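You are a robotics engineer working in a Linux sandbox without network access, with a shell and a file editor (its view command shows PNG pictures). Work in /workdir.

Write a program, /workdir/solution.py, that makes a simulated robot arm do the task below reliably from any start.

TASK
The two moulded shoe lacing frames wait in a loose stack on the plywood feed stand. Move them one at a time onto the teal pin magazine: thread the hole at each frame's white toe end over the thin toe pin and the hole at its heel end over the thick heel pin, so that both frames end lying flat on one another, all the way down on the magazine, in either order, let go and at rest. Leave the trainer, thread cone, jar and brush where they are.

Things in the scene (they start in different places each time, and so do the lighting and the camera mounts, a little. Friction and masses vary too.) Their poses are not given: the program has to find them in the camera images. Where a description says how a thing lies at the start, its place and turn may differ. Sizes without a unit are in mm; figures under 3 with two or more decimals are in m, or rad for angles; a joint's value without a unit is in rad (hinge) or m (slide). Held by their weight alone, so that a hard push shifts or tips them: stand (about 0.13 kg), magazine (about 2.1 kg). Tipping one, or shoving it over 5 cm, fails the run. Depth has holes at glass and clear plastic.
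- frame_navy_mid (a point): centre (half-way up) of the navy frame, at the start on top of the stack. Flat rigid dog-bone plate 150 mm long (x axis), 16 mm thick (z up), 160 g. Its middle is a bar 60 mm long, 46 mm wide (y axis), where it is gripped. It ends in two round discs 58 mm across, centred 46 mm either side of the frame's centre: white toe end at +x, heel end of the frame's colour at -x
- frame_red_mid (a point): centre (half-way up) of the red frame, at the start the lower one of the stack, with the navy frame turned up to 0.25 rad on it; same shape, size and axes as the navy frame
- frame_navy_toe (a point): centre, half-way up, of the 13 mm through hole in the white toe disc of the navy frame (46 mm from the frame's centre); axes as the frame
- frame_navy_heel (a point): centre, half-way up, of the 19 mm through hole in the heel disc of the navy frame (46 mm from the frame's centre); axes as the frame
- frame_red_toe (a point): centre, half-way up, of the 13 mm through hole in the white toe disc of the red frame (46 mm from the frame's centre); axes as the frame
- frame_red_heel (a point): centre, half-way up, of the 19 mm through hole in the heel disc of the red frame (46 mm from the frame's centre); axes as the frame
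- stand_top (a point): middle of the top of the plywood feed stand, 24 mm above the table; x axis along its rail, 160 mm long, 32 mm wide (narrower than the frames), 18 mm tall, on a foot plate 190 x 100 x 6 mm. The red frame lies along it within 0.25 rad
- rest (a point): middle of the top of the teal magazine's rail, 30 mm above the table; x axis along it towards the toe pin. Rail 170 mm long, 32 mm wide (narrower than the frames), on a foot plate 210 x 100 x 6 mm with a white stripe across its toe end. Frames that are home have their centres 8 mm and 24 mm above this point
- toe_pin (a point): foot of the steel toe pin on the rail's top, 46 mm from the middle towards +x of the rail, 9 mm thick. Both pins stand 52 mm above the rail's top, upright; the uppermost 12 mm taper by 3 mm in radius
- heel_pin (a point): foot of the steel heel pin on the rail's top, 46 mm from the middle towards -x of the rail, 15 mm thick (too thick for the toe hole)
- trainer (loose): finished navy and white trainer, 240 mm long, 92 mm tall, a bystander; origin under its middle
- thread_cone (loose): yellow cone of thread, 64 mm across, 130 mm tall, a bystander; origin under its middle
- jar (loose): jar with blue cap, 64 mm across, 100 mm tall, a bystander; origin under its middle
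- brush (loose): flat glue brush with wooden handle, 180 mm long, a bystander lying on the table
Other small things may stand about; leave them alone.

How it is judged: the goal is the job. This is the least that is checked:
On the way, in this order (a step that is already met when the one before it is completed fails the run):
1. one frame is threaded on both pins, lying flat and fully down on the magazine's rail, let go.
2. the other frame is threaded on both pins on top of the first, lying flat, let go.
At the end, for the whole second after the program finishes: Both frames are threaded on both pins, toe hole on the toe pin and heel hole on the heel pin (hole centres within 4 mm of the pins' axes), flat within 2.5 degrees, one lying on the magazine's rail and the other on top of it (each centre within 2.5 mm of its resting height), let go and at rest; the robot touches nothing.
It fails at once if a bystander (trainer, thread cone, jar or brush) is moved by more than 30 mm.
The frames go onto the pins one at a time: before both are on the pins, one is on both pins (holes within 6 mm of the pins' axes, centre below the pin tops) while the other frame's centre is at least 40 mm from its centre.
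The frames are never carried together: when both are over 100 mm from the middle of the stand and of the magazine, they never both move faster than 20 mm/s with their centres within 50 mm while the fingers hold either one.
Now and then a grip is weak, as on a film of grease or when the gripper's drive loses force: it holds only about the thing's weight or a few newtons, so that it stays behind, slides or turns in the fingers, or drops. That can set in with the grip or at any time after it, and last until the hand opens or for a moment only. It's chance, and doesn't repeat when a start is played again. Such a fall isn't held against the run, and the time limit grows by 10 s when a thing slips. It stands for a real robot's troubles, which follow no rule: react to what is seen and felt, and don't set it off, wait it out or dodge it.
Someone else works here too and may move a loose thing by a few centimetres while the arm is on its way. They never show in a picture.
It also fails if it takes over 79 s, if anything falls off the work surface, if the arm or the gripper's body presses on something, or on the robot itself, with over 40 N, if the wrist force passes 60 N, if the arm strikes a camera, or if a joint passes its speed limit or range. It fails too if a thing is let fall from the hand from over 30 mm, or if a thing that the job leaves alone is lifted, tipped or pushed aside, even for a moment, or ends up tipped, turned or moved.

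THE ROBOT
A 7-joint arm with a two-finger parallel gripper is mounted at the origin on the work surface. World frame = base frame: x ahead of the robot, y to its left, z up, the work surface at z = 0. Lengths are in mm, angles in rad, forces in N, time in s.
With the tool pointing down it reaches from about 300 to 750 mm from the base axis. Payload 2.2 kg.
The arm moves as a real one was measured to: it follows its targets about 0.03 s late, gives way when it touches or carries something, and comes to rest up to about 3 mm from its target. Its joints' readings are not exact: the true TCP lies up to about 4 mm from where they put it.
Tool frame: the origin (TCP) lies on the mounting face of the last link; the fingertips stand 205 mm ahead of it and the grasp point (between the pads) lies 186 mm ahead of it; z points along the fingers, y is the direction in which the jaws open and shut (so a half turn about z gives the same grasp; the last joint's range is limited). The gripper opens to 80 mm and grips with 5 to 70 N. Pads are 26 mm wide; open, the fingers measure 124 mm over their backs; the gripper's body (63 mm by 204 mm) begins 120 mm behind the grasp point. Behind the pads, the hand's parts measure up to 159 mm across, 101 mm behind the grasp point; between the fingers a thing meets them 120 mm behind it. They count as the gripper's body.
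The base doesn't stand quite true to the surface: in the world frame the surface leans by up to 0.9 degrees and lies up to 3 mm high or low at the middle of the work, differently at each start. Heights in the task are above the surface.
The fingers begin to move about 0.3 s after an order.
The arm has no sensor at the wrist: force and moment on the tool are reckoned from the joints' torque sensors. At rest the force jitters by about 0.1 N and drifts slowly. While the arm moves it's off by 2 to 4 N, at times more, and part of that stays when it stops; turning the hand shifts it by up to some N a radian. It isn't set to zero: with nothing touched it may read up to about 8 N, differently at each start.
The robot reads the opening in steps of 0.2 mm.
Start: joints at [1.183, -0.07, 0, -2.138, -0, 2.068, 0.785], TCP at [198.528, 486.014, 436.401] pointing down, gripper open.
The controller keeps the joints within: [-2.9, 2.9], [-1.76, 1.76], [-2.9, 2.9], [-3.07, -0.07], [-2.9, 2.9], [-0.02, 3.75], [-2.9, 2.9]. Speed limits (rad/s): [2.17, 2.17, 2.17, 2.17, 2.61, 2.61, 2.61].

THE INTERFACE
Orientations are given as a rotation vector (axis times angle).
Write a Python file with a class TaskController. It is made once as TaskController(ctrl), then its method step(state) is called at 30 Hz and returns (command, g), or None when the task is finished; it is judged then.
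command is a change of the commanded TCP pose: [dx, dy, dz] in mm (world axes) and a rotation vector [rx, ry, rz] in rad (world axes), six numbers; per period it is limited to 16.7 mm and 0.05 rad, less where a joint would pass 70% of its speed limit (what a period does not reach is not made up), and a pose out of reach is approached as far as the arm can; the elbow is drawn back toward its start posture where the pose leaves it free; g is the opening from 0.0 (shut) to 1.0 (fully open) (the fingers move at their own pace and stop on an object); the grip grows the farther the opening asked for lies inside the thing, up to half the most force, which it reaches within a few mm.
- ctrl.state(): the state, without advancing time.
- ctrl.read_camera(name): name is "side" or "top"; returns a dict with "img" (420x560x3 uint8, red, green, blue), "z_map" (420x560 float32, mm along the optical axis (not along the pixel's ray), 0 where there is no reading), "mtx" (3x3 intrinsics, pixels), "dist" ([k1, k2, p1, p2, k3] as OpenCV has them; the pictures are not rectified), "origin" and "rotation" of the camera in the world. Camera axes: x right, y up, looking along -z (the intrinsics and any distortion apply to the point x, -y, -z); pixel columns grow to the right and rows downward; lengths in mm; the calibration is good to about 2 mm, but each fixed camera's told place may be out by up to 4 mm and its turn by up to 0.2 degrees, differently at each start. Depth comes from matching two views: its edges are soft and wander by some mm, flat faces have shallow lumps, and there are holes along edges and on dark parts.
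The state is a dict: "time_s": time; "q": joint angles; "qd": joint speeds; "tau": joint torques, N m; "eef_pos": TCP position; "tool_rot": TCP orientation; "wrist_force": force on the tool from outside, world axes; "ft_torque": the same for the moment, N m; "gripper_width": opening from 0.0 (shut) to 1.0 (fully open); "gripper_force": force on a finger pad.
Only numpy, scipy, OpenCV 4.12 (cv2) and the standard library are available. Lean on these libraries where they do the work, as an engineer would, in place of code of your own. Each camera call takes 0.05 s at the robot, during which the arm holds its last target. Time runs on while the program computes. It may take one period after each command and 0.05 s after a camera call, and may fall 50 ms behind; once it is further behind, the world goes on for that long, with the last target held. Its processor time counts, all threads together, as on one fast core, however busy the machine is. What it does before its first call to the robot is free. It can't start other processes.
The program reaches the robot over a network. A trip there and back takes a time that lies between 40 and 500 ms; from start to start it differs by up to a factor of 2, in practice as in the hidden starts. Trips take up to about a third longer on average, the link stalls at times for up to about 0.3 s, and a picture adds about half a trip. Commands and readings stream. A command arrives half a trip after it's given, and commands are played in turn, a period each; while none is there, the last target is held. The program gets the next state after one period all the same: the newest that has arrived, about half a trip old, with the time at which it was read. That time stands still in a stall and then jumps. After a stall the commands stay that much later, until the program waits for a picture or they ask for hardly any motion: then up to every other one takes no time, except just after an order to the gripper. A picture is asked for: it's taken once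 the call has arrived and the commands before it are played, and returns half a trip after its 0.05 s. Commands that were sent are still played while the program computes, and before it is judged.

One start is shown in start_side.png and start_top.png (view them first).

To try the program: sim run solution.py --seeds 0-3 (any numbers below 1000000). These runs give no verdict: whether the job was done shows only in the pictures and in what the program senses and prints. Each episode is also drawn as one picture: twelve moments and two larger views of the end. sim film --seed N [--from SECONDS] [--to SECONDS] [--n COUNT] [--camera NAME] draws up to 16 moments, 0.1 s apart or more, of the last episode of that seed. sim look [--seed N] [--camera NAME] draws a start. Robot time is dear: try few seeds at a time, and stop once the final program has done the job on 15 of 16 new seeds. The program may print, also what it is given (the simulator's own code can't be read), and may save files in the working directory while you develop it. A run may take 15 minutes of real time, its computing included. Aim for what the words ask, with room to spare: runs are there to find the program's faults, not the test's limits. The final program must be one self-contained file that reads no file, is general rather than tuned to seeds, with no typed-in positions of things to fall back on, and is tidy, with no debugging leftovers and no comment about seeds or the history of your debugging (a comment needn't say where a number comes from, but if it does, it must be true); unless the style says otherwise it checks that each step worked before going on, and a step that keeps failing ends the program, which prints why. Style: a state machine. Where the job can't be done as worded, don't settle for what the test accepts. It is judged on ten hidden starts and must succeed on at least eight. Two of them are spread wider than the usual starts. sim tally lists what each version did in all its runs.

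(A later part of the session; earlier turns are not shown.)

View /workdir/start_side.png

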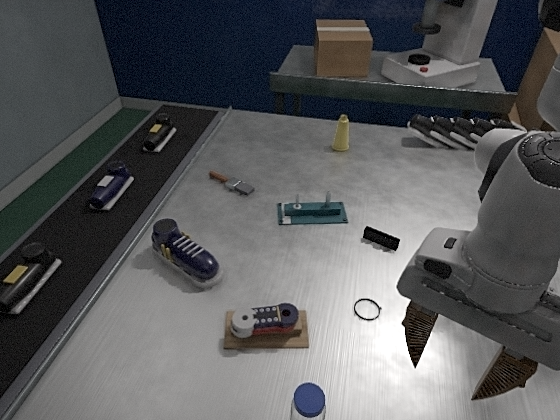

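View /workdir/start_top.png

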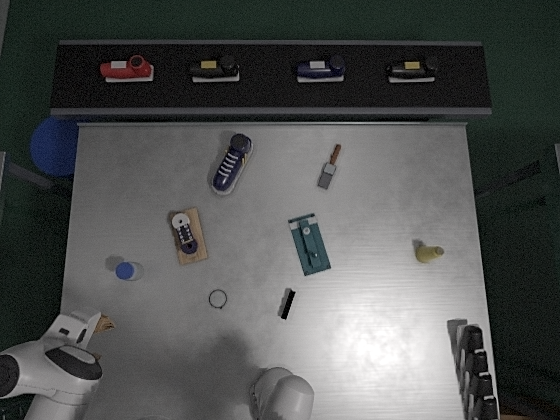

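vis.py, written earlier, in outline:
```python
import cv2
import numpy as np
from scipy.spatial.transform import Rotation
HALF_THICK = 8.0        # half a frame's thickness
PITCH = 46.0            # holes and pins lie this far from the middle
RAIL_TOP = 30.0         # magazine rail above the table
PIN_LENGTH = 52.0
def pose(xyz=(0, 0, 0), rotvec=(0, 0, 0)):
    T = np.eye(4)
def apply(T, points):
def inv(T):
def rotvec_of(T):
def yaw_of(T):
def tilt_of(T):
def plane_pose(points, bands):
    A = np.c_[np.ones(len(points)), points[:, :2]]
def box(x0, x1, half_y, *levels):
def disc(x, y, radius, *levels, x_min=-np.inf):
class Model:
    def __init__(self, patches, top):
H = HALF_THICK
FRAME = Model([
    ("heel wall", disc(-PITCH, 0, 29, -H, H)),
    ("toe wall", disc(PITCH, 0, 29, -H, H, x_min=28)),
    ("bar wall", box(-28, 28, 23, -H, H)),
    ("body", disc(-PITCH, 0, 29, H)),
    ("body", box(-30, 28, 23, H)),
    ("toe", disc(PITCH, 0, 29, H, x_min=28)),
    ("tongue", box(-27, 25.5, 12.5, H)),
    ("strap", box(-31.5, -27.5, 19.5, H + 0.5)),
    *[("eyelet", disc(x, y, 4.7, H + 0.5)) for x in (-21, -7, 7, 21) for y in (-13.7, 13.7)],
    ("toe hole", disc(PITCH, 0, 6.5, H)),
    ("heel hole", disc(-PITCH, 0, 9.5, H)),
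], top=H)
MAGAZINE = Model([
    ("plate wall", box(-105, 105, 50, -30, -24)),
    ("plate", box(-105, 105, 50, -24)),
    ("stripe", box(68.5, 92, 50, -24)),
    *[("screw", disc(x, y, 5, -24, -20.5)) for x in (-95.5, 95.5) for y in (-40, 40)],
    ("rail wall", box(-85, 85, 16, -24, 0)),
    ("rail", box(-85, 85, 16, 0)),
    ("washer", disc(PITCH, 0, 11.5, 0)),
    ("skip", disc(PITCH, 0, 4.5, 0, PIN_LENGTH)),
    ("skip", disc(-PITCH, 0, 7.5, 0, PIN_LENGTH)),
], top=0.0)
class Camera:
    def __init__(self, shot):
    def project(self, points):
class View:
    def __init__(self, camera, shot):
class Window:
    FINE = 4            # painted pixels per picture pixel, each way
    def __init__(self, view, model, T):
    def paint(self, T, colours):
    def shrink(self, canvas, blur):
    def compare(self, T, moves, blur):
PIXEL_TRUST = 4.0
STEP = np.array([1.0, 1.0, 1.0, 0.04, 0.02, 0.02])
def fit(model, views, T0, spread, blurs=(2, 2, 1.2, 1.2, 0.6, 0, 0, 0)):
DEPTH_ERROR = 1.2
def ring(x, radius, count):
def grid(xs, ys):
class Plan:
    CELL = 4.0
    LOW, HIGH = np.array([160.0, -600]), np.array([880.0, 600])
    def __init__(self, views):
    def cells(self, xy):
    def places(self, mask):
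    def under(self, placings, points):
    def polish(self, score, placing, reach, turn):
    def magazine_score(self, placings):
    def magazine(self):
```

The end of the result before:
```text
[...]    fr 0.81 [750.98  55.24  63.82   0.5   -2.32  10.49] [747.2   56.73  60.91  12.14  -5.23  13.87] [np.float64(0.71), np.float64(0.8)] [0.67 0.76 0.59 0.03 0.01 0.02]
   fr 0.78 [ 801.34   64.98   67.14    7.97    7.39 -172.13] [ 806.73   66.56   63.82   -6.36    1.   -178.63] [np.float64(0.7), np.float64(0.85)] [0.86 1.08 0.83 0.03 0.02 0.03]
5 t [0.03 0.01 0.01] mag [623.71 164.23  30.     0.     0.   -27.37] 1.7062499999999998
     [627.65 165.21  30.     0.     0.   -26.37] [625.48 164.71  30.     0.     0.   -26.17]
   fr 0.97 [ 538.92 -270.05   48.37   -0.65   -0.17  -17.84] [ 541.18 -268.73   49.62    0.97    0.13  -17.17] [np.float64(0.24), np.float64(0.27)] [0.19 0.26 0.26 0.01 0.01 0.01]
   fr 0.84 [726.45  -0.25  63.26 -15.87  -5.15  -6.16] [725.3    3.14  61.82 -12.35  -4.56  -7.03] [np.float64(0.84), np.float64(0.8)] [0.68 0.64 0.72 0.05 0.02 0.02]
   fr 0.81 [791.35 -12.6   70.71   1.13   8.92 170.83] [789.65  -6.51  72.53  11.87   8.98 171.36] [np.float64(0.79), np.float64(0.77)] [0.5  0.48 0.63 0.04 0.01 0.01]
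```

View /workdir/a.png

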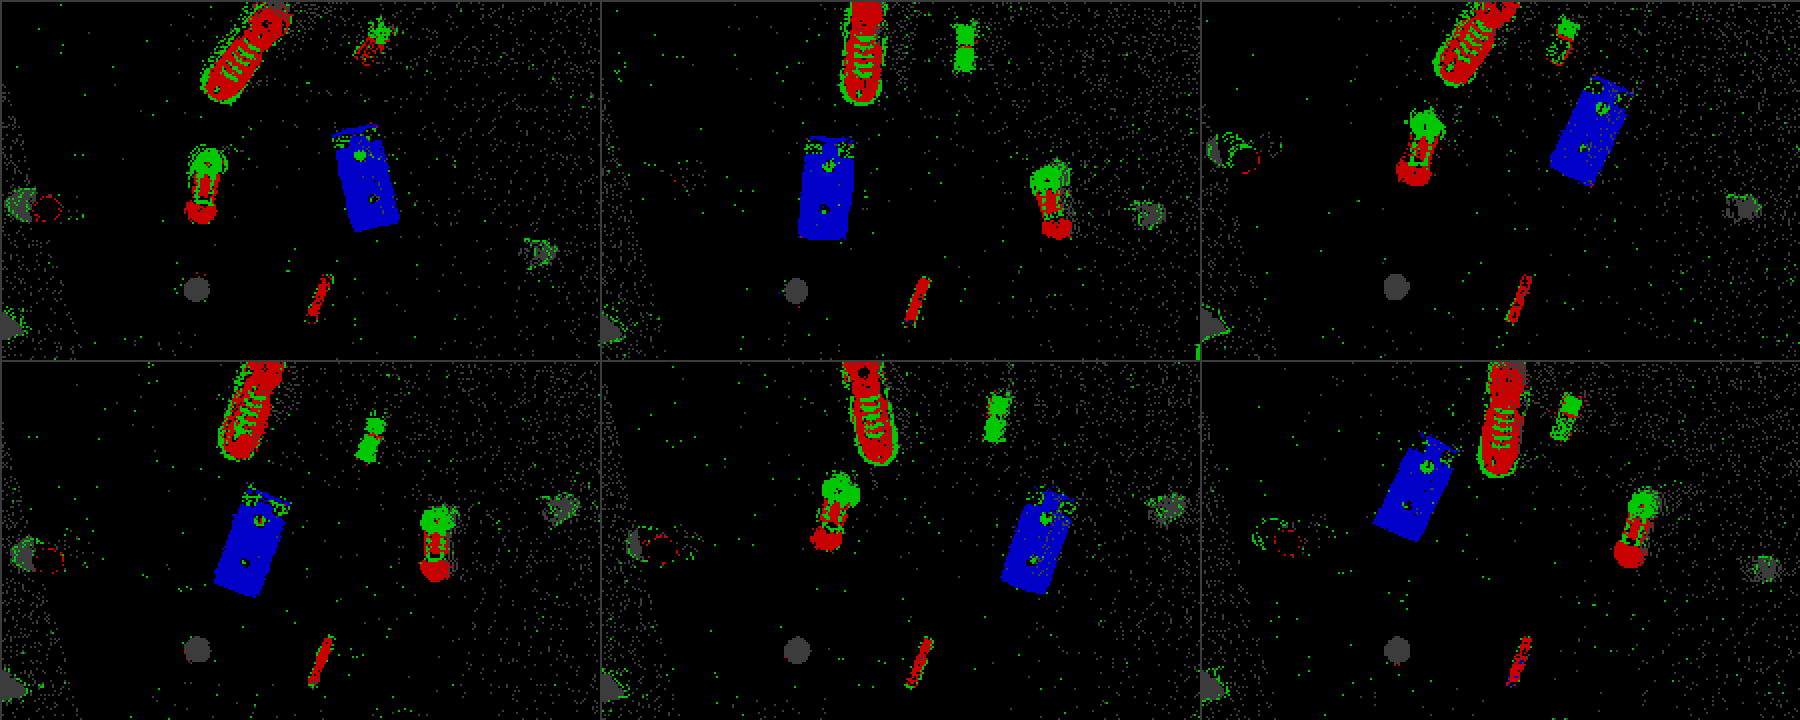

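```bash
cd /workdir; cat > exp_tail.py <<'E'

import pickle
TOOL=pose((0,0,205),(np.pi,0,0))
class TaskController:
    def __init__(s,ctrl):
        s.c=ctrl; s.g=1.0; s.log=[]; s.pics={}; s.tag=''; s.gen=s.run()
    def step(s,st):
        s.st=st
        if not s.log: s.cmd=pose(st['eef_pos'],st['tool_rot'])@TOOL
        s.log.append(dict(st,cmd=s.cmd.copy(),hand=s.hand(),g=s.g,tag=s.tag))
        T=next(s.gen,None)
        if T is None:
            pickle.dump((s.log,s.pics,s.W),open('/workdir/data/exp.pkl','wb')); return None
        a,b=s.cmd@inv(TOOL),T@inv(TOOL); s.cmd=T
        return np.r_[b[:3,3]-a[:3,3],rotvec_of(b@inv(a))],s.g
    def hand(s): return pose(s.st['eef_pos'],s.st['tool_rot'])@TOOL
    def wait(s,t):
        for _ in range(int(t*30)): yield s.cmd
    def move(s,T,v=300):
        A=s.cmd; d=T[:3,3]-A[:3,3]; r=rotvec_of(T@inv(A))
        n=int(30*max(1.57*np.linalg.norm(d)/v,1.57*np.linalg.norm(r)/1.0,0.3))
        for i in range(1,n+1):
            u=(1-np.cos(np.pi*i/n))/2
            X=pose((0,0,0),r*u)@A; X[:3,3]=A[:3,3]+d*u
            yield X
    def snap(s,k):
        s.pics[k]={n:s.c.read_camera(n) for n in ('side','top')}; s.pics[k]['hand']=s.hand()
        print(k,s.st['time_s'],(s.hand()-s.cmd)[:3,3].round(2),np.degrees(rotvec_of(s.hand()@inv(s.cmd))).round(2),s.st['wrist_force'].round(1),s.st['gripper_width']*80,s.st['gripper_force'])
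    def settle(s,T):
        yield from s.wait(.4)
        for _ in range(2):
            e=T[:3,3]-s.hand()[:3,3]; r=rotvec_of(T@inv(s.hand()))
            print('  err',e.round(2),np.degrees(r).round(2))
            X=pose((0,0,0),r)@s.cmd; X[:3,3]=s.cmd[:3,3]+e
            yield from s.move(X); yield from s.wait(.4)
        print('  err',(T[:3,3]-s.hand()[:3,3]).round(2))
    def down(s,dist,v,lim):
        f0=s.st['wrist_force'].copy()
        for i in range(int(dist/v*30)):
            if s.st['wrist_force'][2]-f0[2]>lim: print('contact',(inv(s.W)@s.hand())[:3,3]); break
            yield pose((0,0,-v/30))@s.cmd
    def run(s):
        s.snap('start'); d=s.pics['start']
        cams={n:Camera(d[n]) for n in ('side','top')}
        V=[View(cams[n],d[n]) for n in cams]; p=Plan(V); M=p.magazine()
        Ms=[fit(MAGAZINE,[v],M,(20,20,0,0,0,.3))[0] for v in V]
        M=Ms[0].copy(); M[:3,3]=(Ms[0][:3,3]+Ms[1][:3,3])/2
        for c,m in zip(cams.values(),Ms): c.pose=pose(M[:3,3]-m[:3,3])@c.pose
        V=[View(cams[n],d[n]) for n in cams]
        F=p.frames()[0][1]; F=pose((*F[:2,3],48),(0,0,yaw_of(F)))
        F=fit(FRAME,V,F,(20,20,0,0,0,.3))[0]
        W=s.W=pose((cams['top'].table[:3,3]+cams['side'].table[:3,3])/2,(rotvec_of(cams['top'].table)+rotvec_of(cams['side'].table))/2)
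        s.pics['F'],s.pics['M'],s.pics['cams']=F,M,{n:c.pose for n,c in cams.items()}
        up=lambda z:pose((0,0,z))
        s.tag='go'; s.g=.35
        yield from s.move(W@F@up(130)); yield from s.move(W@F@up(25))
        s.tag='settle'; yield from s.settle(W@F@up(25)); s.snap('hover')
        s.tag='touch'; yield from s.down(30,12,5); yield from s.wait(.5); s.snap('touch')
        z=(inv(W@F)@s.hand())[2,3]-8; print('z',z)
        s.tag='open'; yield from s.move(s.cmd@up(8)); s.g=.9; yield from s.wait(1.2)
        s.tag='lower'; G=W@F@up(z-4); yield from s.move(G,80); yield from s.settle(G); s.snap('pre')
        s.tag='close'; s.g=0; yield from s.wait(1.5); s.snap('closed')
        s.tag='lift'; yield from s.move(s.cmd@up(70),150); yield from s.wait(.5); s.snap('lifted')
        s.tag='carry'; G=W@M@up(52+8+12+z-4); yield from s.move(G@up(15)); yield from s.move(G); yield from s.settle(G); s.snap('above')
        s.tag='insert'; yield from s.down(75,20,10); yield from s.wait(.5); s.snap('down')
        s.tag='release'; s.g=.9; yield from s.wait(1); s.snap('rel')
        s.tag='away'; yield from s.move(s.cmd@up(120)); yield from s.move(pose((330,0,170))); yield from s.wait(.3); s.snap('lookout')
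E
cat vis.py exp_tail.py > exp.py; sim run exp.py --seeds 0; ls -R pics
```

```text
seed 0: ran (30.14 s, 0.25 s of it while the program computed)
  peaks (forces smoothed over 0.04 s; joint_speed as a share of its limit): {'wrist_N': 19.65, 'joint_speed': 0.54}
  printed:
    start 0.0 [0. 0. 0.] [ 0. -0. -0.] [ 1.5  1.1 -1.8] 80.05962732919255 0.0
      err [-0.23 -0.47 -1.31] [-0.09  0.06  0.16]
      err [0.54 0.11 0.76] [ 0.01 -0.11 -0.14]
      err [-0.16 -0.    0.89]
    hover 5.125 [-0.15  0.37 -0.34] [ 0.07  0.05 -0.02] [ 7.5 -6.5 -3.1] 27.945341614906837 0.0
    contact [502.42008242 189.93805792  55.15171795]
    touch 7.7917 [-0.06  0.44  4.08] [ 0.09  0.04 -0.02] [ 6.  -6.3  5.4] 27.945341614906837 3.8028585235588253
    z -1.0720296174406059
      err [-0.84 -0.34 -0.54] [-0.04  0.15  0.  ]
      err [ 0.33 -0.14  0.01] [-0.04 -0.03  0.01]
      err [ 0.28 -0.01  0.02]
    pre 11.725 [0.22 0.48 0.5 ] [ 0.11 -0.09 -0.02] [ 8.3 -6.6 -1.9] 71.94037267080746 0.0
    closed 13.5917 [0.18 0.49 0.48] [ 0.11 -0.08 -0.02] [ 8.6 -6.5 -1.5] 43.42857142857143 34.995794892311096
    lifted 15.1417 [-0.43  0.46 -0.58] [ 0.11  0.05 -0.01] [ 8.4 -6.7 -4.9] 43.42857142857143 34.99473810195923
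      err [-0.48 -0.54  0.54] [0.05 0.12 0.06]
      err [ 0.23 -0.35  0.95] [-0.13  0.01 -0.01]
      err [-0.17  0.13  0.16]
    above 19.2667 [ 0.42  0.77 -1.65] [ 0.1  -0.12 -0.  ] [ 7.8 -4.  -4.8] 43.42857142857143 34.99472737312317
    down 23.8917 [0.77 1.35 9.23] [ 0.15 -0.13 -0.03] [ 2.8 -1.9 16.8] 43.42857142857143 34.99500632286072
    rel 25.4917 [0.59 0.63 0.23] [ 0.07 -0.15 -0.01] [ 7.6 -3.5 -2.7] 71.94037267080746 0.0
    lookout 28.1 [-0.68  0.29  0.36] [-0.14 -0.16  0.04] [ 8.  -5.4 -1.7] 71.94037267080746 0.0
seed 0 drawn, picture: /workdir/pics/film_7_0.png
1 run
pics:
film_7_0.png
```

View /workdir/pics/film_7_0.png

```bash
cd /workdir; cp data/exp.pkl data/exp0.pkl; cat > t4.py <<'E'
from vis import *
import pickle,sys
np.set_printoptions(precision=2,suppress=True,linewidth=200)
log,pics,W=pickle.load(open(sys.argv[1],'rb'))
cams={n:Camera(pics['start'][n]) for n in ('side','top')}
for n in cams: cams[n].pose=pics['cams'][n]
rows=[]
for n in cams:
    row=[]
    for k in ('hover','pre','lifted','above','down','lookout'):
        c=(pics['F'] if k in('hover','pre','lifted') else pics['M'])[:3,3]+[0,0,25]
        u,v=cams[n].project(c[None])[0].astype(int)
        row.append(cv2.resize(pics[k][n]['img'][v-55:v+55,u-55:u+55],(440,440),interpolation=cv2.INTER_CUBIC)[...,::-1])
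    rows+= [row]
cv2.imwrite('a.png',np.vstack([np.hstack(r[i:i+3]) for i in (0,3) for r in rows]))
if len(sys.argv)>2:
  for i,l in enumerate(log):
    if l['tag'] in ('touch','close','insert','lift','release') and i%2==0:
        print('%.2f'%l['time_s'],l['tag'],(inv(W)@l['hand'])[:3,3],(l['hand']-l['cmd'])[:3,3],l['wrist_force'],l['ft_torque'],'%.1f %.1f'%(l['gripper_width']*80,l['gripper_force']))
E
python3 t4.py data/exp0.pkl 1
```

View /workdir/a.png

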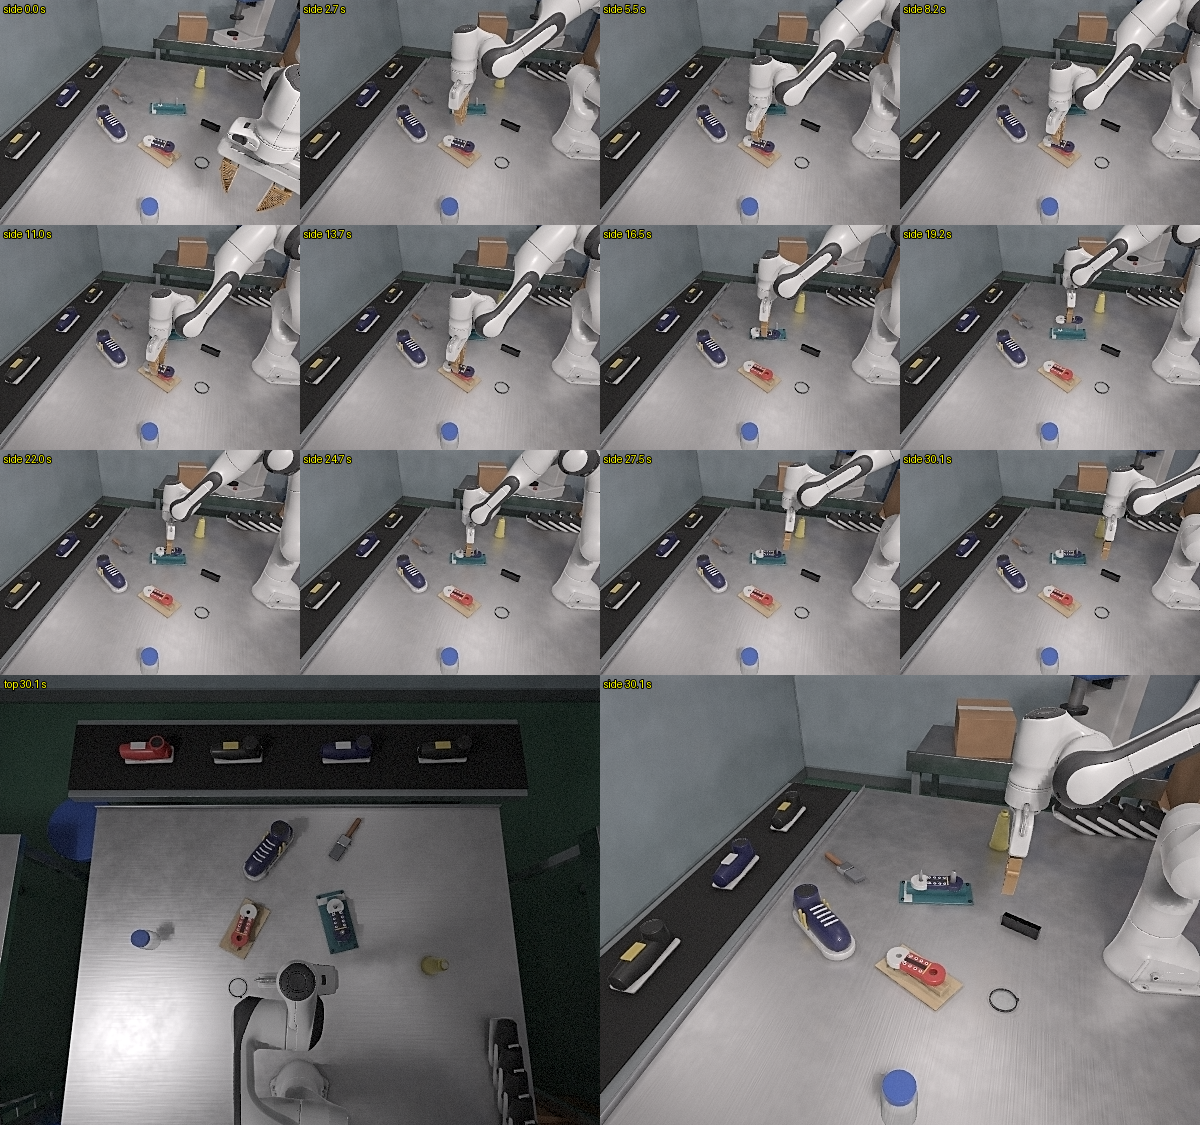

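```text
5.53 touch [502.36 190.01  72.07] [-0.11  0.36  0.02] [ 7.6  -6.68 -3.14] [-1.17 -1.23 -0.47] 27.9 0.0
5.58 touch [502.36 190.01  72.07] [-0.11  0.36  0.82] [ 7.6  -6.63 -3.09] [-1.18 -1.22 -0.46] 27.9 0.0
5.66 touch [502.32 190.12  72.06] [-0.15  0.47  1.61] [ 7.73 -6.63 -3.1 ] [-1.2  -1.23 -0.47] 27.9 0.0
5.71 touch [502.28 190.2   72.02] [-0.2   0.55  2.38] [ 7.79 -6.79 -2.99] [-1.22 -1.26 -0.48] 27.9 0.0
5.79 touch [502.18 190.1   71.42] [-0.3   0.46  2.58] [ 7.83 -6.59 -2.72] [-1.16 -1.26 -0.47] 27.9 0.0
5.86 touch [502.15 189.98  70.43] [-0.32  0.34  2.38] [ 8.1  -6.03 -2.81] [-1.1  -1.31 -0.48] 27.9 0.0
5.92 touch [502.19 189.94  69.31] [-0.29  0.31  2.06] [ 8.23 -6.79 -2.94] [-1.21 -1.33 -0.5 ] 27.9 0.0
5.99 touch [502.24 189.98  68.46] [-0.24  0.36  2.02] [ 8.23 -6.43 -2.72] [-1.15 -1.34 -0.5 ] 27.9 0.0
6.06 touch [502.27 190.08  67.89] [-0.22  0.47  2.24] [ 8.15 -6.34 -2.63] [-1.12 -1.32 -0.49] 27.9 0.0
6.11 touch [502.24 190.09  67.45] [-0.24  0.48  2.6 ] [ 8.04 -6.08 -2.81] [-1.07 -1.31 -0.48] 27.9 0.0
6.19 touch [502.21 189.99  66.5 ] [-0.27  0.4   2.46] [ 8.48 -6.45 -2.94] [-1.13 -1.39 -0.52] 27.9 0.0
6.26 touch [502.21 189.96  65.62] [-0.28  0.37  2.37] [ 8.61 -6.59 -3.17] [-1.2  -1.4  -0.51] 27.9 0.0
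6.32 touch [502.24 189.93  64.83] [-0.25  0.35  2.38] [ 8.58 -6.17 -2.81] [-1.08 -1.39 -0.5 ] 27.9 0.0
6.39 touch [502.26 189.97  63.91] [-0.23  0.39  2.26] [ 8.94 -6.5  -2.52] [-1.11 -1.47 -0.53] 27.9 0.0
6.45 touch [502.26 189.98  63.24] [-0.23  0.41  2.39] [ 8.67 -6.18 -2.32] [-1.08 -1.44 -0.51] 27.9 0.0
6.53 touch [502.25 189.96  62.4 ] [-0.24  0.41  2.35] [ 8.52 -6.48 -2.27] [-1.13 -1.41 -0.51] 27.9 0.0
6.59 touch [502.24 189.94  61.61] [-0.25  0.39  2.36] [ 8.43 -6.12 -2.04] [-1.07 -1.39 -0.5 ] 27.9 0.0
6.65 touch [502.26 189.92  60.9 ] [-0.24  0.38  2.45] [ 8.37 -6.18 -2.1 ] [-1.05 -1.39 -0.49] 27.9 0.0
6.72 touch [502.26 189.92  59.97] [-0.24  0.38  2.32] [ 8.68 -5.65 -2.2 ] [-0.96 -1.41 -0.49] 27.9 0.0
6.78 touch [502.27 189.92  59.27] [-0.23  0.39  2.42] [ 7.75 -5.75 -2.08] [-1.02 -1.28 -0.46] 27.9 0.0
6.86 touch [502.27 189.9   58.36] [-0.24  0.38  2.31] [ 7.56 -5.48 -2.53] [-0.96 -1.27 -0.46] 27.9 0.0
6.92 touch [502.28 189.9   57.69] [-0.23  0.39  2.44] [ 7.63 -5.4  -1.98] [-0.9  -1.27 -0.46] 27.9 0.0
6.98 touch [502.27 189.88  56.89] [-0.24  0.38  2.44] [ 7.31 -5.47 -2.01] [-0.95 -1.2  -0.44] 27.9 0.0
7.06 touch [502.26 189.87  55.97] [-0.24  0.37  2.33] [ 7.33 -5.79 -2.27] [-1.01 -1.19 -0.43] 27.9 0.0
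7.12 touch [502.35 189.89  55.29] [-0.16  0.4   2.44] [ 6.42 -5.89  1.05] [-1.   -0.94 -0.43] 27.9 1.7
7.19 touch [502.44 189.93  55.27] [-0.07  0.44  3.23] [ 6.71 -5.69  1.29] [-1.01 -0.97 -0.43] 27.9 1.7
7.26 touch [502.41 189.92  55.22] [-0.1   0.43  3.98] [ 6.56 -5.76  1.72] [-1.01 -0.98 -0.44] 27.9 1.8
7.32 touch [502.44 189.93  55.08] [-0.07  0.44  4.23] [ 6.19 -6.22  3.47] [-1.12 -0.83 -0.45] 27.9 2.8
7.38 touch [502.43 189.93  54.98] [-0.08  0.44  4.13] [ 6.03 -6.54  4.78] [-1.16 -0.73 -0.44] 27.9 3.4
7.45 touch [502.44 189.95  54.96] [-0.07  0.46  4.12] [ 5.97 -6.55  5.1 ] [-1.2  -0.7  -0.45] 27.9 3.5
7.52 touch [502.45 189.94  54.96] [-0.06  0.45  4.11] [ 5.92 -6.49  5.14] [-1.19 -0.71 -0.45] 27.9 3.6
7.58 touch [502.45 189.92  54.95] [-0.06  0.43  4.1 ] [ 6.   -6.43  5.26] [-1.18 -0.72 -0.45] 27.9 3.7
7.65 touch [502.44 189.93  54.94] [-0.07  0.45  4.09] [ 5.98 -6.47  5.31] [-1.18 -0.71 -0.45] 27.9 3.7
7.72 touch [502.45 189.94  54.94] [-0.06  0.46  4.09] [ 5.82 -6.47  5.42] [-1.18 -0.71 -0.46] 27.9 3.8
7.79 touch [502.45 189.93  54.93] [-0.06  0.44  4.08] [ 5.95 -6.33  5.36] [-1.18 -0.7  -0.45] 27.9 3.8
12.17 close [501.86 190.03  42.91] [0.21 0.48 0.5 ] [ 8.43 -6.57 -2.04] [-1.13 -1.39 -0.51] 71.9 0.0
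12.23 close [501.87 190.02  42.9 ] [0.22 0.47 0.5 ] [ 8.51 -6.45 -2.03] [-1.13 -1.4  -0.51] 71.9 0.0
12.28 close [501.87 190.04  42.91] [0.21 0.49 0.51] [ 8.44 -6.6  -2.06] [-1.12 -1.39 -0.5 ] 71.9 0.0
12.37 close [501.86 190.04  42.9 ] [0.21 0.49 0.5 ] [ 8.53 -6.51 -1.96] [-1.11 -1.38 -0.5 ] 71.9 0.0
12.43 close [501.86 190.03  42.89] [0.2  0.49 0.49] [ 8.34 -6.37 -2.06] [-1.12 -1.39 -0.5 ] 71.9 0.0
12.48 close [501.87 190.03  42.9 ] [0.21 0.48 0.5 ] [ 8.51 -6.49 -1.93] [-1.12 -1.4  -0.51] 71.9 0.0
12.57 close [501.88 190.03  42.91] [0.22 0.49 0.51] [ 8.48 -6.44 -2.12] [-1.12 -1.39 -0.51] 66.7 0.0
12.63 close [501.87 190.05  42.91] [0.22 0.5  0.51] [ 8.41 -6.41 -1.82] [-1.11 -1.4  -0.51] 60.4 0.0
12.70 close [501.87 190.02  42.9 ] [0.21 0.48 0.5 ] [ 8.59 -6.35 -2.07] [-1.11 -1.4  -0.51] 54.0 0.0
12.77 close [501.87 190.04  42.91] [0.22 0.49 0.51] [ 8.55 -6.52 -1.99] [-1.1  -1.4  -0.51] 47.4 0.0
12.82 close [501.85 190.02  42.89] [0.19 0.48 0.49] [ 8.8  -6.34 -2.18] [-1.09 -1.44 -0.51] 43.4 35.0
12.90 close [501.84 190.02  42.89] [0.19 0.48 0.49] [ 8.73 -6.39 -1.55] [-1.13 -1.43 -0.5 ] 43.4 35.0
12.97 close [501.85 190.03  42.9 ] [0.19 0.48 0.5 ] [ 8.65 -6.7  -1.51] [-1.14 -1.42 -0.5 ] 43.4 35.0
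13.03 close [501.86 190.03  42.9 ] [0.2  0.48 0.5 ] [ 8.68 -6.55 -1.55] [-1.15 -1.43 -0.51] 43.4 35.0
13.09 close [501.84 190.02  42.89] [0.19 0.47 0.49] [ 8.62 -6.5  -1.63] [-1.14 -1.44 -0.51] 43.4 35.0
13.17 close [501.84 190.04  42.88] [0.18 0.49 0.48] [ 8.69 -6.41 -1.47] [-1.14 -1.43 -0.52] 43.4 35.0
13.22 close [501.86 190.02  42.9 ] [0.2  0.47 0.5 ] [ 8.66 -6.58 -1.51] [-1.14 -1.43 -0.51] 43.4 35.0
13.30 close [501.86 190.01  42.89] [0.2  0.47 0.49] [ 8.64 -6.72 -1.83] [-1.14 -1.43 -0.51] 43.4 35.0
13.36 close [501.87 190.02  42.91] [0.22 0.47 0.51] [ 8.54 -6.49 -1.53] [-1.15 -1.42 -0.52] 43.4 35.0
13.43 close [501.85 190.01  42.89] [0.2  0.46 0.49] [ 8.65 -6.61 -1.52] [-1.14 -1.42 -0.52] 43.4 35.0
13.49 close [501.84 190.04  42.88] [0.18 0.49 0.48] [ 8.52 -6.53 -1.5 ] [-1.14 -1.41 -0.5 ] 43.4 35.0
13.57 close [501.85 190.02  42.89] [0.19 0.47 0.49] [ 8.45 -6.56 -1.5 ] [-1.14 -1.42 -0.51] 43.4 35.0
13.98 lift [501.85 190.01  42.88] [0.19 0.47 0.09] [ 8.64 -6.57 -1.38] [-1.14 -1.41 -0.5 ] 43.4 35.0
14.06 lift [501.84 190.02  42.89] [ 0.17  0.5  -2.98] [ 8.57 -6.53 -1.4 ] [-1.13 -1.41 -0.51] 43.4 35.0
14.10 lift [501.9  190.05  42.94] [ 0.21  0.58 -8.8 ] [ 8.3  -6.58 -2.4 ] [-1.15 -1.35 -0.51] 43.4 35.0
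14.19 lift [502.04 190.09  44.19] [  0.32   0.67 -15.71] [ 8.56 -7.01 -5.36] [-1.18 -1.41 -0.52] 43.4 35.0
14.24 lift [502.38 190.17  47.48] [  0.62   0.8  -22.14] [ 7.7  -6.77 -5.82] [-1.18 -1.25 -0.48] 43.4 35.0
14.32 lift [503.17 190.5   58.86] [  1.4    1.1  -21.16] [ 8.29 -6.91 -6.34] [-1.27 -1.31 -0.5 ] 43.4 35.0
14.38 lift [503.32 190.67  69.7 ] [  1.52   1.26 -20.48] [ 8.19 -7.39 -4.27] [-1.28 -1.36 -0.51] 43.4 35.0
14.46 lift [502.9  190.65  83.76] [  1.1    1.18 -15.46] [ 8.23 -7.54 -4.4 ] [-1.35 -1.32 -0.51] 43.4 35.0
14.51 lift [502.53 190.59  91.91] [  0.71   1.09 -14.4 ] [ 7.95 -6.98 -3.01] [-1.25 -1.3  -0.5 ] 43.4 35.0
14.57 lift [502.24 190.5  100.72] [  0.42   0.96 -10.12] [ 7.71 -7.05 -3.97] [-1.27 -1.24 -0.48] 43.4 35.0
14.65 lift [502.18 190.48 107.87] [ 0.37  0.88 -4.52] [ 8.53 -6.83 -5.29] [-1.29 -1.37 -0.52] 43.4 35.0
14.72 lift [502.15 190.47 111.7 ] [ 0.35  0.83 -0.69] [ 7.98 -6.11 -4.44] [-1.13 -1.28 -0.47] 43.4 35.0
14.78 lift [502.02 190.38 112.81] [0.22 0.74 0.41] [ 8.25 -6.25 -4.71] [-1.17 -1.34 -0.5 ] 43.4 35.0
14.86 lift [501.62 190.2  112.24] [-0.18  0.56 -0.16] [ 8.15 -6.66 -5.07] [-1.21 -1.34 -0.5 ] 43.4 35.0
14.92 lift [501.38 190.08 111.86] [-0.42  0.44 -0.54] [ 8.66 -6.96 -5.25] [-1.25 -1.4  -0.53] 43.4 35.0
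14.99 lift [501.37 190.07 111.82] [-0.43  0.44 -0.58] [ 8.83 -6.64 -4.87] [-1.21 -1.41 -0.51] 43.4 35.0
15.06 lift [501.36 190.09 111.81] [-0.44  0.45 -0.58] [ 8.63 -6.51 -4.93] [-1.22 -1.42 -0.51] 43.4 35.0
15.12 lift [501.36 190.09 111.81] [-0.44  0.46 -0.59] [ 8.46 -6.83 -4.9 ] [-1.22 -1.38 -0.51] 43.4 35.0
19.74 insert [ 522.36 -130.52   96.7 ] [ 0.4   0.79 -0.38] [ 7.77 -3.92 -4.62] [-0.75 -1.33 -0.39] 43.4 35.0
19.82 insert [ 522.37 -130.5    96.7 ] [0.4  0.82 0.95] [ 7.82 -4.02 -4.56] [-0.77 -1.32 -0.39] 43.4 35.0
19.88 insert [ 522.23 -130.36   96.55] [0.26 0.96 2.14] [ 7.73 -3.77 -4.45] [-0.74 -1.33 -0.39] 43.4 35.0
19.95 insert [ 521.52 -130.13   95.63] [-0.45  1.2   2.55] [ 7.54 -3.85 -3.74] [-0.72 -1.3  -0.39] 43.4 35.0
20.00 insert [ 521.14 -130.11   94.59] [-0.83  1.22  2.85] [ 7.7  -3.24 -3.42] [-0.6 -1.3 -0.4] 43.4 35.0
20.08 insert [ 521.31 -130.28   92.58] [-0.67  1.07  2.17] [ 7.73 -2.26 -3.56] [-0.43 -1.33 -0.39] 43.4 35.0
20.14 insert [ 521.5  -130.32   91.19] [-0.48  1.05  2.11] [ 7.68 -2.5  -3.36] [-0.43 -1.32 -0.38] 43.4 35.0
20.20 insert [ 521.53 -130.3    89.98] [-0.45  1.08  2.23] [ 7.91 -2.84 -3.41] [-0.5  -1.32 -0.39] 43.4 35.0
20.28 insert [ 521.49 -130.27   88.61] [-0.5   1.12  2.2 ] [ 7.28 -3.62 -3.63] [-0.65 -1.26 -0.38] 43.4 35.0
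20.35 insert [ 521.47 -130.26   87.52] [-0.51  1.14  2.44] [ 7.5  -3.85 -3.38] [-0.71 -1.27 -0.37] 43.4 35.0
20.41 insert [ 521.43 -130.3    86.38] [-0.55  1.11  2.64] [ 7.53 -3.89 -3.42] [-0.74 -1.3  -0.38] 43.4 35.0
20.48 insert [ 521.4  -130.33   84.92] [-0.59  1.09  2.51] [ 8.94 -3.89 -3.75] [-0.72 -1.5  -0.44] 43.4 35.0
20.55 insert [ 521.43 -130.37   83.28] [-0.57  1.07  2.21] [ 8.96 -4.21 -3.99] [-0.78 -1.53 -0.46] 43.4 35.0
20.62 insert [ 521.47 -130.36   81.93] [-0.53  1.09  2.19] [ 8.84 -3.54 -3.81] [-0.67 -1.5  -0.44] 43.4 35.0
20.68 insert [ 521.47 -130.36   80.81] [-0.53  1.1   2.4 ] [ 8.88 -3.69 -4.08] [-0.69 -1.5  -0.44] 43.4 35.0
20.75 insert [ 521.46 -130.38   79.39] [-0.55  1.1   2.31] [ 8.59 -3.37 -3.  ] [-0.59 -1.45 -0.43] 43.4 35.0
20.82 insert [ 521.45 -130.41   78.09] [-0.55  1.08  2.34] [ 7.93 -3.44 -2.85] [-0.6  -1.34 -0.4 ] 43.4 35.0
20.88 insert [ 521.44 -130.42   76.89] [-0.57  1.09  2.48] [ 7.88 -3.65 -3.09] [-0.63 -1.32 -0.4 ] 43.4 35.0
20.95 insert [ 521.54 -130.41   75.4 ] [-0.47  1.11  2.33] [ 7.83 -2.9  -3.65] [-0.52 -1.37 -0.38] 43.4 35.0
21.01 insert [ 521.79 -130.26   74.34] [-0.22  1.26  2.6 ] [ 7.76 -2.8  -3.24] [-0.48 -1.37 -0.37] 43.4 35.0
21.08 insert [ 521.97 -130.11   72.97] [-0.04  1.43  2.56] [ 7.93 -3.22 -2.94] [-0.48 -1.41 -0.38] 43.4 35.0
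21.14 insert [ 522.02 -130.01   71.83] [-0.    1.54  2.75] [ 7.93 -2.89 -2.94] [-0.45 -1.45 -0.38] 43.4 35.0
21.22 insert [ 522.05 -129.99   70.26] [0.03 1.57 2.53] [ 8.2  -2.71 -2.11] [-0.35 -1.45 -0.39] 43.4 35.0
21.27 insert [ 522.08 -130.01   69.06] [0.05 1.57 2.66] [ 7.96 -2.37 -2.36] [-0.33 -1.44 -0.38] 43.4 35.0
21.34 insert [ 522.1  -130.     67.73] [0.07 1.59 2.66] [ 7.54 -2.09 -2.17] [-0.23 -1.36 -0.35] 43.4 35.0
21.40 insert [ 522.08 -130.     66.57] [0.05 1.6  2.83] [ 8.08 -2.13 -1.88] [-0.27 -1.44 -0.38] 43.4 35.0
21.48 insert [ 522.08 -130.02   65.11] [0.05 1.59 2.7 ] [ 7.72 -1.6  -2.73] [-0.2  -1.4  -0.37] 43.4 35.0
21.55 insert [ 522.09 -129.99   63.61] [0.05 1.64 2.54] [ 8.05 -1.49 -3.37] [-0.23 -1.49 -0.39] 43.4 35.0
21.62 insert [ 522.11 -130.     62.28] [0.07 1.64 2.54] [ 8.14 -2.09 -3.69] [-0.34 -1.47 -0.39] 43.4 35.0
21.68 insert [ 522.08 -130.01   60.93] [0.04 1.64 2.52] [ 8.41 -2.   -4.22] [-0.33 -1.5  -0.4 ] 43.4 35.0
21.75 insert [ 522.09 -130.01   59.59] [0.05 1.65 2.52] [ 8.59 -0.97 -3.97] [-0.18 -1.55 -0.41] 43.4 35.0
21.82 insert [ 522.11 -130.01   58.28] [0.06 1.67 2.54] [ 9.01 -1.27 -3.4 ] [-0.17 -1.61 -0.43] 43.4 35.0
21.87 insert [ 522.12 -130.01   57.3 ] [0.07 1.68 2.89] [ 8.53 -1.92 -2.89] [-0.25 -1.51 -0.4 ] 43.4 35.0
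21.94 insert [ 522.12 -130.02   55.79] [0.06 1.68 2.71] [ 8.41 -1.85 -2.73] [-0.23 -1.52 -0.4 ] 43.4 35.0
22.01 insert [ 522.13 -130.03   54.47] [0.07 1.68 2.73] [ 7.92 -1.72 -2.96] [-0.22 -1.42 -0.37] 43.4 35.0
22.07 insert [ 522.12 -130.03   53.12] [0.06 1.7  2.71] [ 7.9  -1.84 -2.79] [-0.22 -1.44 -0.37] 43.4 35.0
22.14 insert [ 522.14 -130.04   51.8 ] [0.08 1.71 2.73] [ 8.21 -2.19 -3.15] [-0.31 -1.46 -0.38] 43.4 35.0
22.15 insert [ 522.15 -130.04   51.64] [0.09 1.7  3.9 ] [ 7.98 -2.   -3.21] [-0.29 -1.47 -0.38] 43.4 35.0
22.15 insert [ 522.15 -130.04   51.64] [0.09 1.7  5.23] [ 7.98 -2.   -3.21] [-0.29 -1.47 -0.38] 43.4 35.0
22.15 insert [ 522.15 -130.04   51.64] [0.09 1.7  6.57] [ 7.98 -2.   -3.21] [-0.29 -1.47 -0.38] 43.4 35.0
22.41 insert [ 522.24 -130.13   48.51] [0.17 1.65 4.77] [ 8.19 -1.7  -3.34] [-0.2  -1.46 -0.39] 43.4 35.0
22.48 insert [ 522.21 -130.09   48.41] [0.15 1.68 6.  ] [ 8.32 -1.88 -3.02] [-0.27 -1.45 -0.38] 43.4 35.0
22.54 insert [ 522.17 -130.08   47.65] [0.1  1.7  6.57] [ 8.36 -2.22 -3.06] [-0.28 -1.49 -0.39] 43.4 35.0
22.60 insert [ 522.12 -130.06   46.25] [0.05 1.74 6.51] [ 8.03 -2.27 -3.27] [-0.33 -1.46 -0.39] 43.4 35.0
22.68 insert [ 522.13 -130.05   43.86] [0.06 1.77 5.45] [ 8.11 -2.76 -4.19] [-0.44 -1.44 -0.38] 43.4 35.0
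22.75 insert [ 522.21 -130.07   42.27] [0.13 1.76 5.2 ] [ 8.75 -2.51 -4.56] [-0.42 -1.56 -0.42] 43.4 35.0
22.82 insert [ 522.24 -130.13   41.09] [0.16 1.72 5.35] [ 8.74 -1.67 -3.88] [-0.25 -1.55 -0.41] 43.4 35.0
22.88 insert [ 522.27 -130.14   40.06] [0.18 1.71 5.65] [ 8.57 -1.47 -3.41] [-0.18 -1.54 -0.41] 43.4 35.0
22.94 insert [ 522.25 -130.15   39.04] [0.16 1.72 5.97] [ 8.69 -2.   -3.24] [-0.28 -1.56 -0.4 ] 43.4 35.0
22.99 insert [ 522.21 -130.12   38.01] [0.12 1.75 6.27] [ 8.63 -2.92 -2.7 ] [-0.41 -1.56 -0.41] 43.4 35.0
23.08 insert [ 522.24 -130.12   36.03] [0.15 1.77 5.62] [ 8.64 -3.72 -2.8 ] [-0.54 -1.57 -0.42] 43.4 35.0
23.15 insert [ 522.26 -130.14   34.6 ] [0.16 1.76 5.53] [ 8.57 -3.33 -3.55] [-0.51 -1.54 -0.41] 43.4 35.0
23.21 insert [ 522.3  -130.18   33.47] [0.2  1.74 5.73] [ 7.49 -2.55 -2.44] [-0.35 -1.37 -0.36] 43.4 35.0
23.28 insert [ 522.6  -130.42   33.32] [0.5  1.5  6.91] [ 6.95 -2.9  -0.72] [-0.48 -1.2  -0.33] 43.4 35.0
23.34 insert [ 522.6  -130.45   33.27] [0.5  1.47 8.2 ] [ 6.21 -2.25  3.09] [-0.31 -0.96 -0.35] 43.4 35.0
23.42 insert [ 522.56 -130.45   33.18] [0.46 1.47 9.44] [ 5.43 -2.09  5.88] [-0.3  -0.77 -0.35] 43.4 35.0
23.48 insert [ 522.68 -130.52   33.13] [0.58 1.41 9.39] [ 4.76 -1.71  9.19] [-0.16 -0.49 -0.36] 43.4 35.0
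23.54 insert [ 522.7  -130.52   33.09] [0.6  1.4  9.34] [ 4.06 -1.6  11.74] [-0.15 -0.32 -0.37] 43.4 35.0
23.61 insert [ 522.76 -130.56   33.03] [0.66 1.36 9.28] [ 3.47 -1.82 14.17] [-0.15 -0.12 -0.38] 43.4 35.0
23.68 insert [ 522.86 -130.55   32.97] [0.75 1.37 9.23] [ 2.7  -2.04 17.11] [-0.08  0.11 -0.37] 43.4 35.0
23.74 insert [ 522.89 -130.56   32.99] [0.79 1.36 9.24] [ 2.86 -1.94 16.64] [-0.09  0.07 -0.36] 43.4 35.0
23.81 insert [ 522.87 -130.57   32.97] [0.77 1.35 9.22] [ 2.65 -1.91 16.84] [-0.09  0.09 -0.36] 43.4 35.0
23.88 insert [ 522.88 -130.56   32.97] [0.78 1.36 9.22] [ 2.75 -1.93 17.33] [-0.08  0.1  -0.36] 43.4 35.0
24.50 release [ 522.87 -130.57   32.97] [0.77 1.35 9.22] [ 2.67 -2.05 17.2 ] [-0.08  0.11 -0.36] 43.4 35.0
24.59 release [ 522.88 -130.56   32.97] [0.78 1.37 9.23] [ 2.76 -1.93 17.5 ] [-0.07  0.11 -0.36] 43.4 35.0
24.66 release [ 522.88 -130.56   32.97] [0.77 1.36 9.23] [ 2.74 -1.8  17.18] [-0.07  0.12 -0.36] 43.4 35.0
24.72 release [ 522.87 -130.55   32.96] [0.77 1.37 9.22] [ 2.57 -1.97 17.21] [-0.08  0.14 -0.36] 43.4 35.0
24.78 release [ 522.88 -130.57   32.97] [0.77 1.35 9.23] [ 2.45 -1.9  17.31] [-0.07  0.14 -0.36] 43.4 35.0
24.85 release [ 522.87 -130.55   32.96] [0.77 1.37 9.22] [ 2.49 -1.95 17.42] [-0.07  0.14 -0.36] 43.4 35.0
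24.91 release [ 522.88 -130.57   32.97] [0.78 1.35 9.23] [ 2.39 -1.89 17.56] [-0.06  0.16 -0.35] 43.4 35.0
24.99 release [ 522.69 -130.56   30.68] [0.58 1.38 6.93] [ 8.08 -3.99  0.03] [-0.68 -1.39 -0.41] 47.6 0.0
25.06 release [ 521.25 -130.76   24.73] [-0.87  1.24  0.99] [ 6.65 -4.07 -2.78] [-0.73 -1.1  -0.35] 53.4 0.0
25.12 release [ 521.34 -131.3    21.03] [-0.79  0.74 -2.72] [ 7.44 -3.52 -4.12] [-0.65 -1.25 -0.38] 59.9 0.0
25.18 release [ 522.06 -131.56   21.25] [-0.07  0.48 -2.5 ] [ 6.86 -3.2  -3.92] [-0.64 -1.14 -0.36] 65.5 0.0
25.26 release [ 523.23 -131.61   23.23] [ 1.11  0.41 -0.52] [ 6.97 -3.74 -2.83] [-0.75 -1.17 -0.34] 70.6 0.0
25.32 release [ 523.26 -131.38   24.09] [1.14 0.62 0.33] [ 6.92 -3.23 -2.31] [-0.64 -1.15 -0.34] 71.6 0.0
25.38 release [ 522.85 -131.24   24.04] [0.73 0.77 0.29] [ 7.37 -3.5  -3.06] [-0.69 -1.23 -0.37] 71.9 0.0
25.46 release [ 522.74 -131.35   24.  ] [0.62 0.66 0.24] [ 7.39 -3.62 -2.8 ] [-0.71 -1.29 -0.38] 71.9 0.0
```

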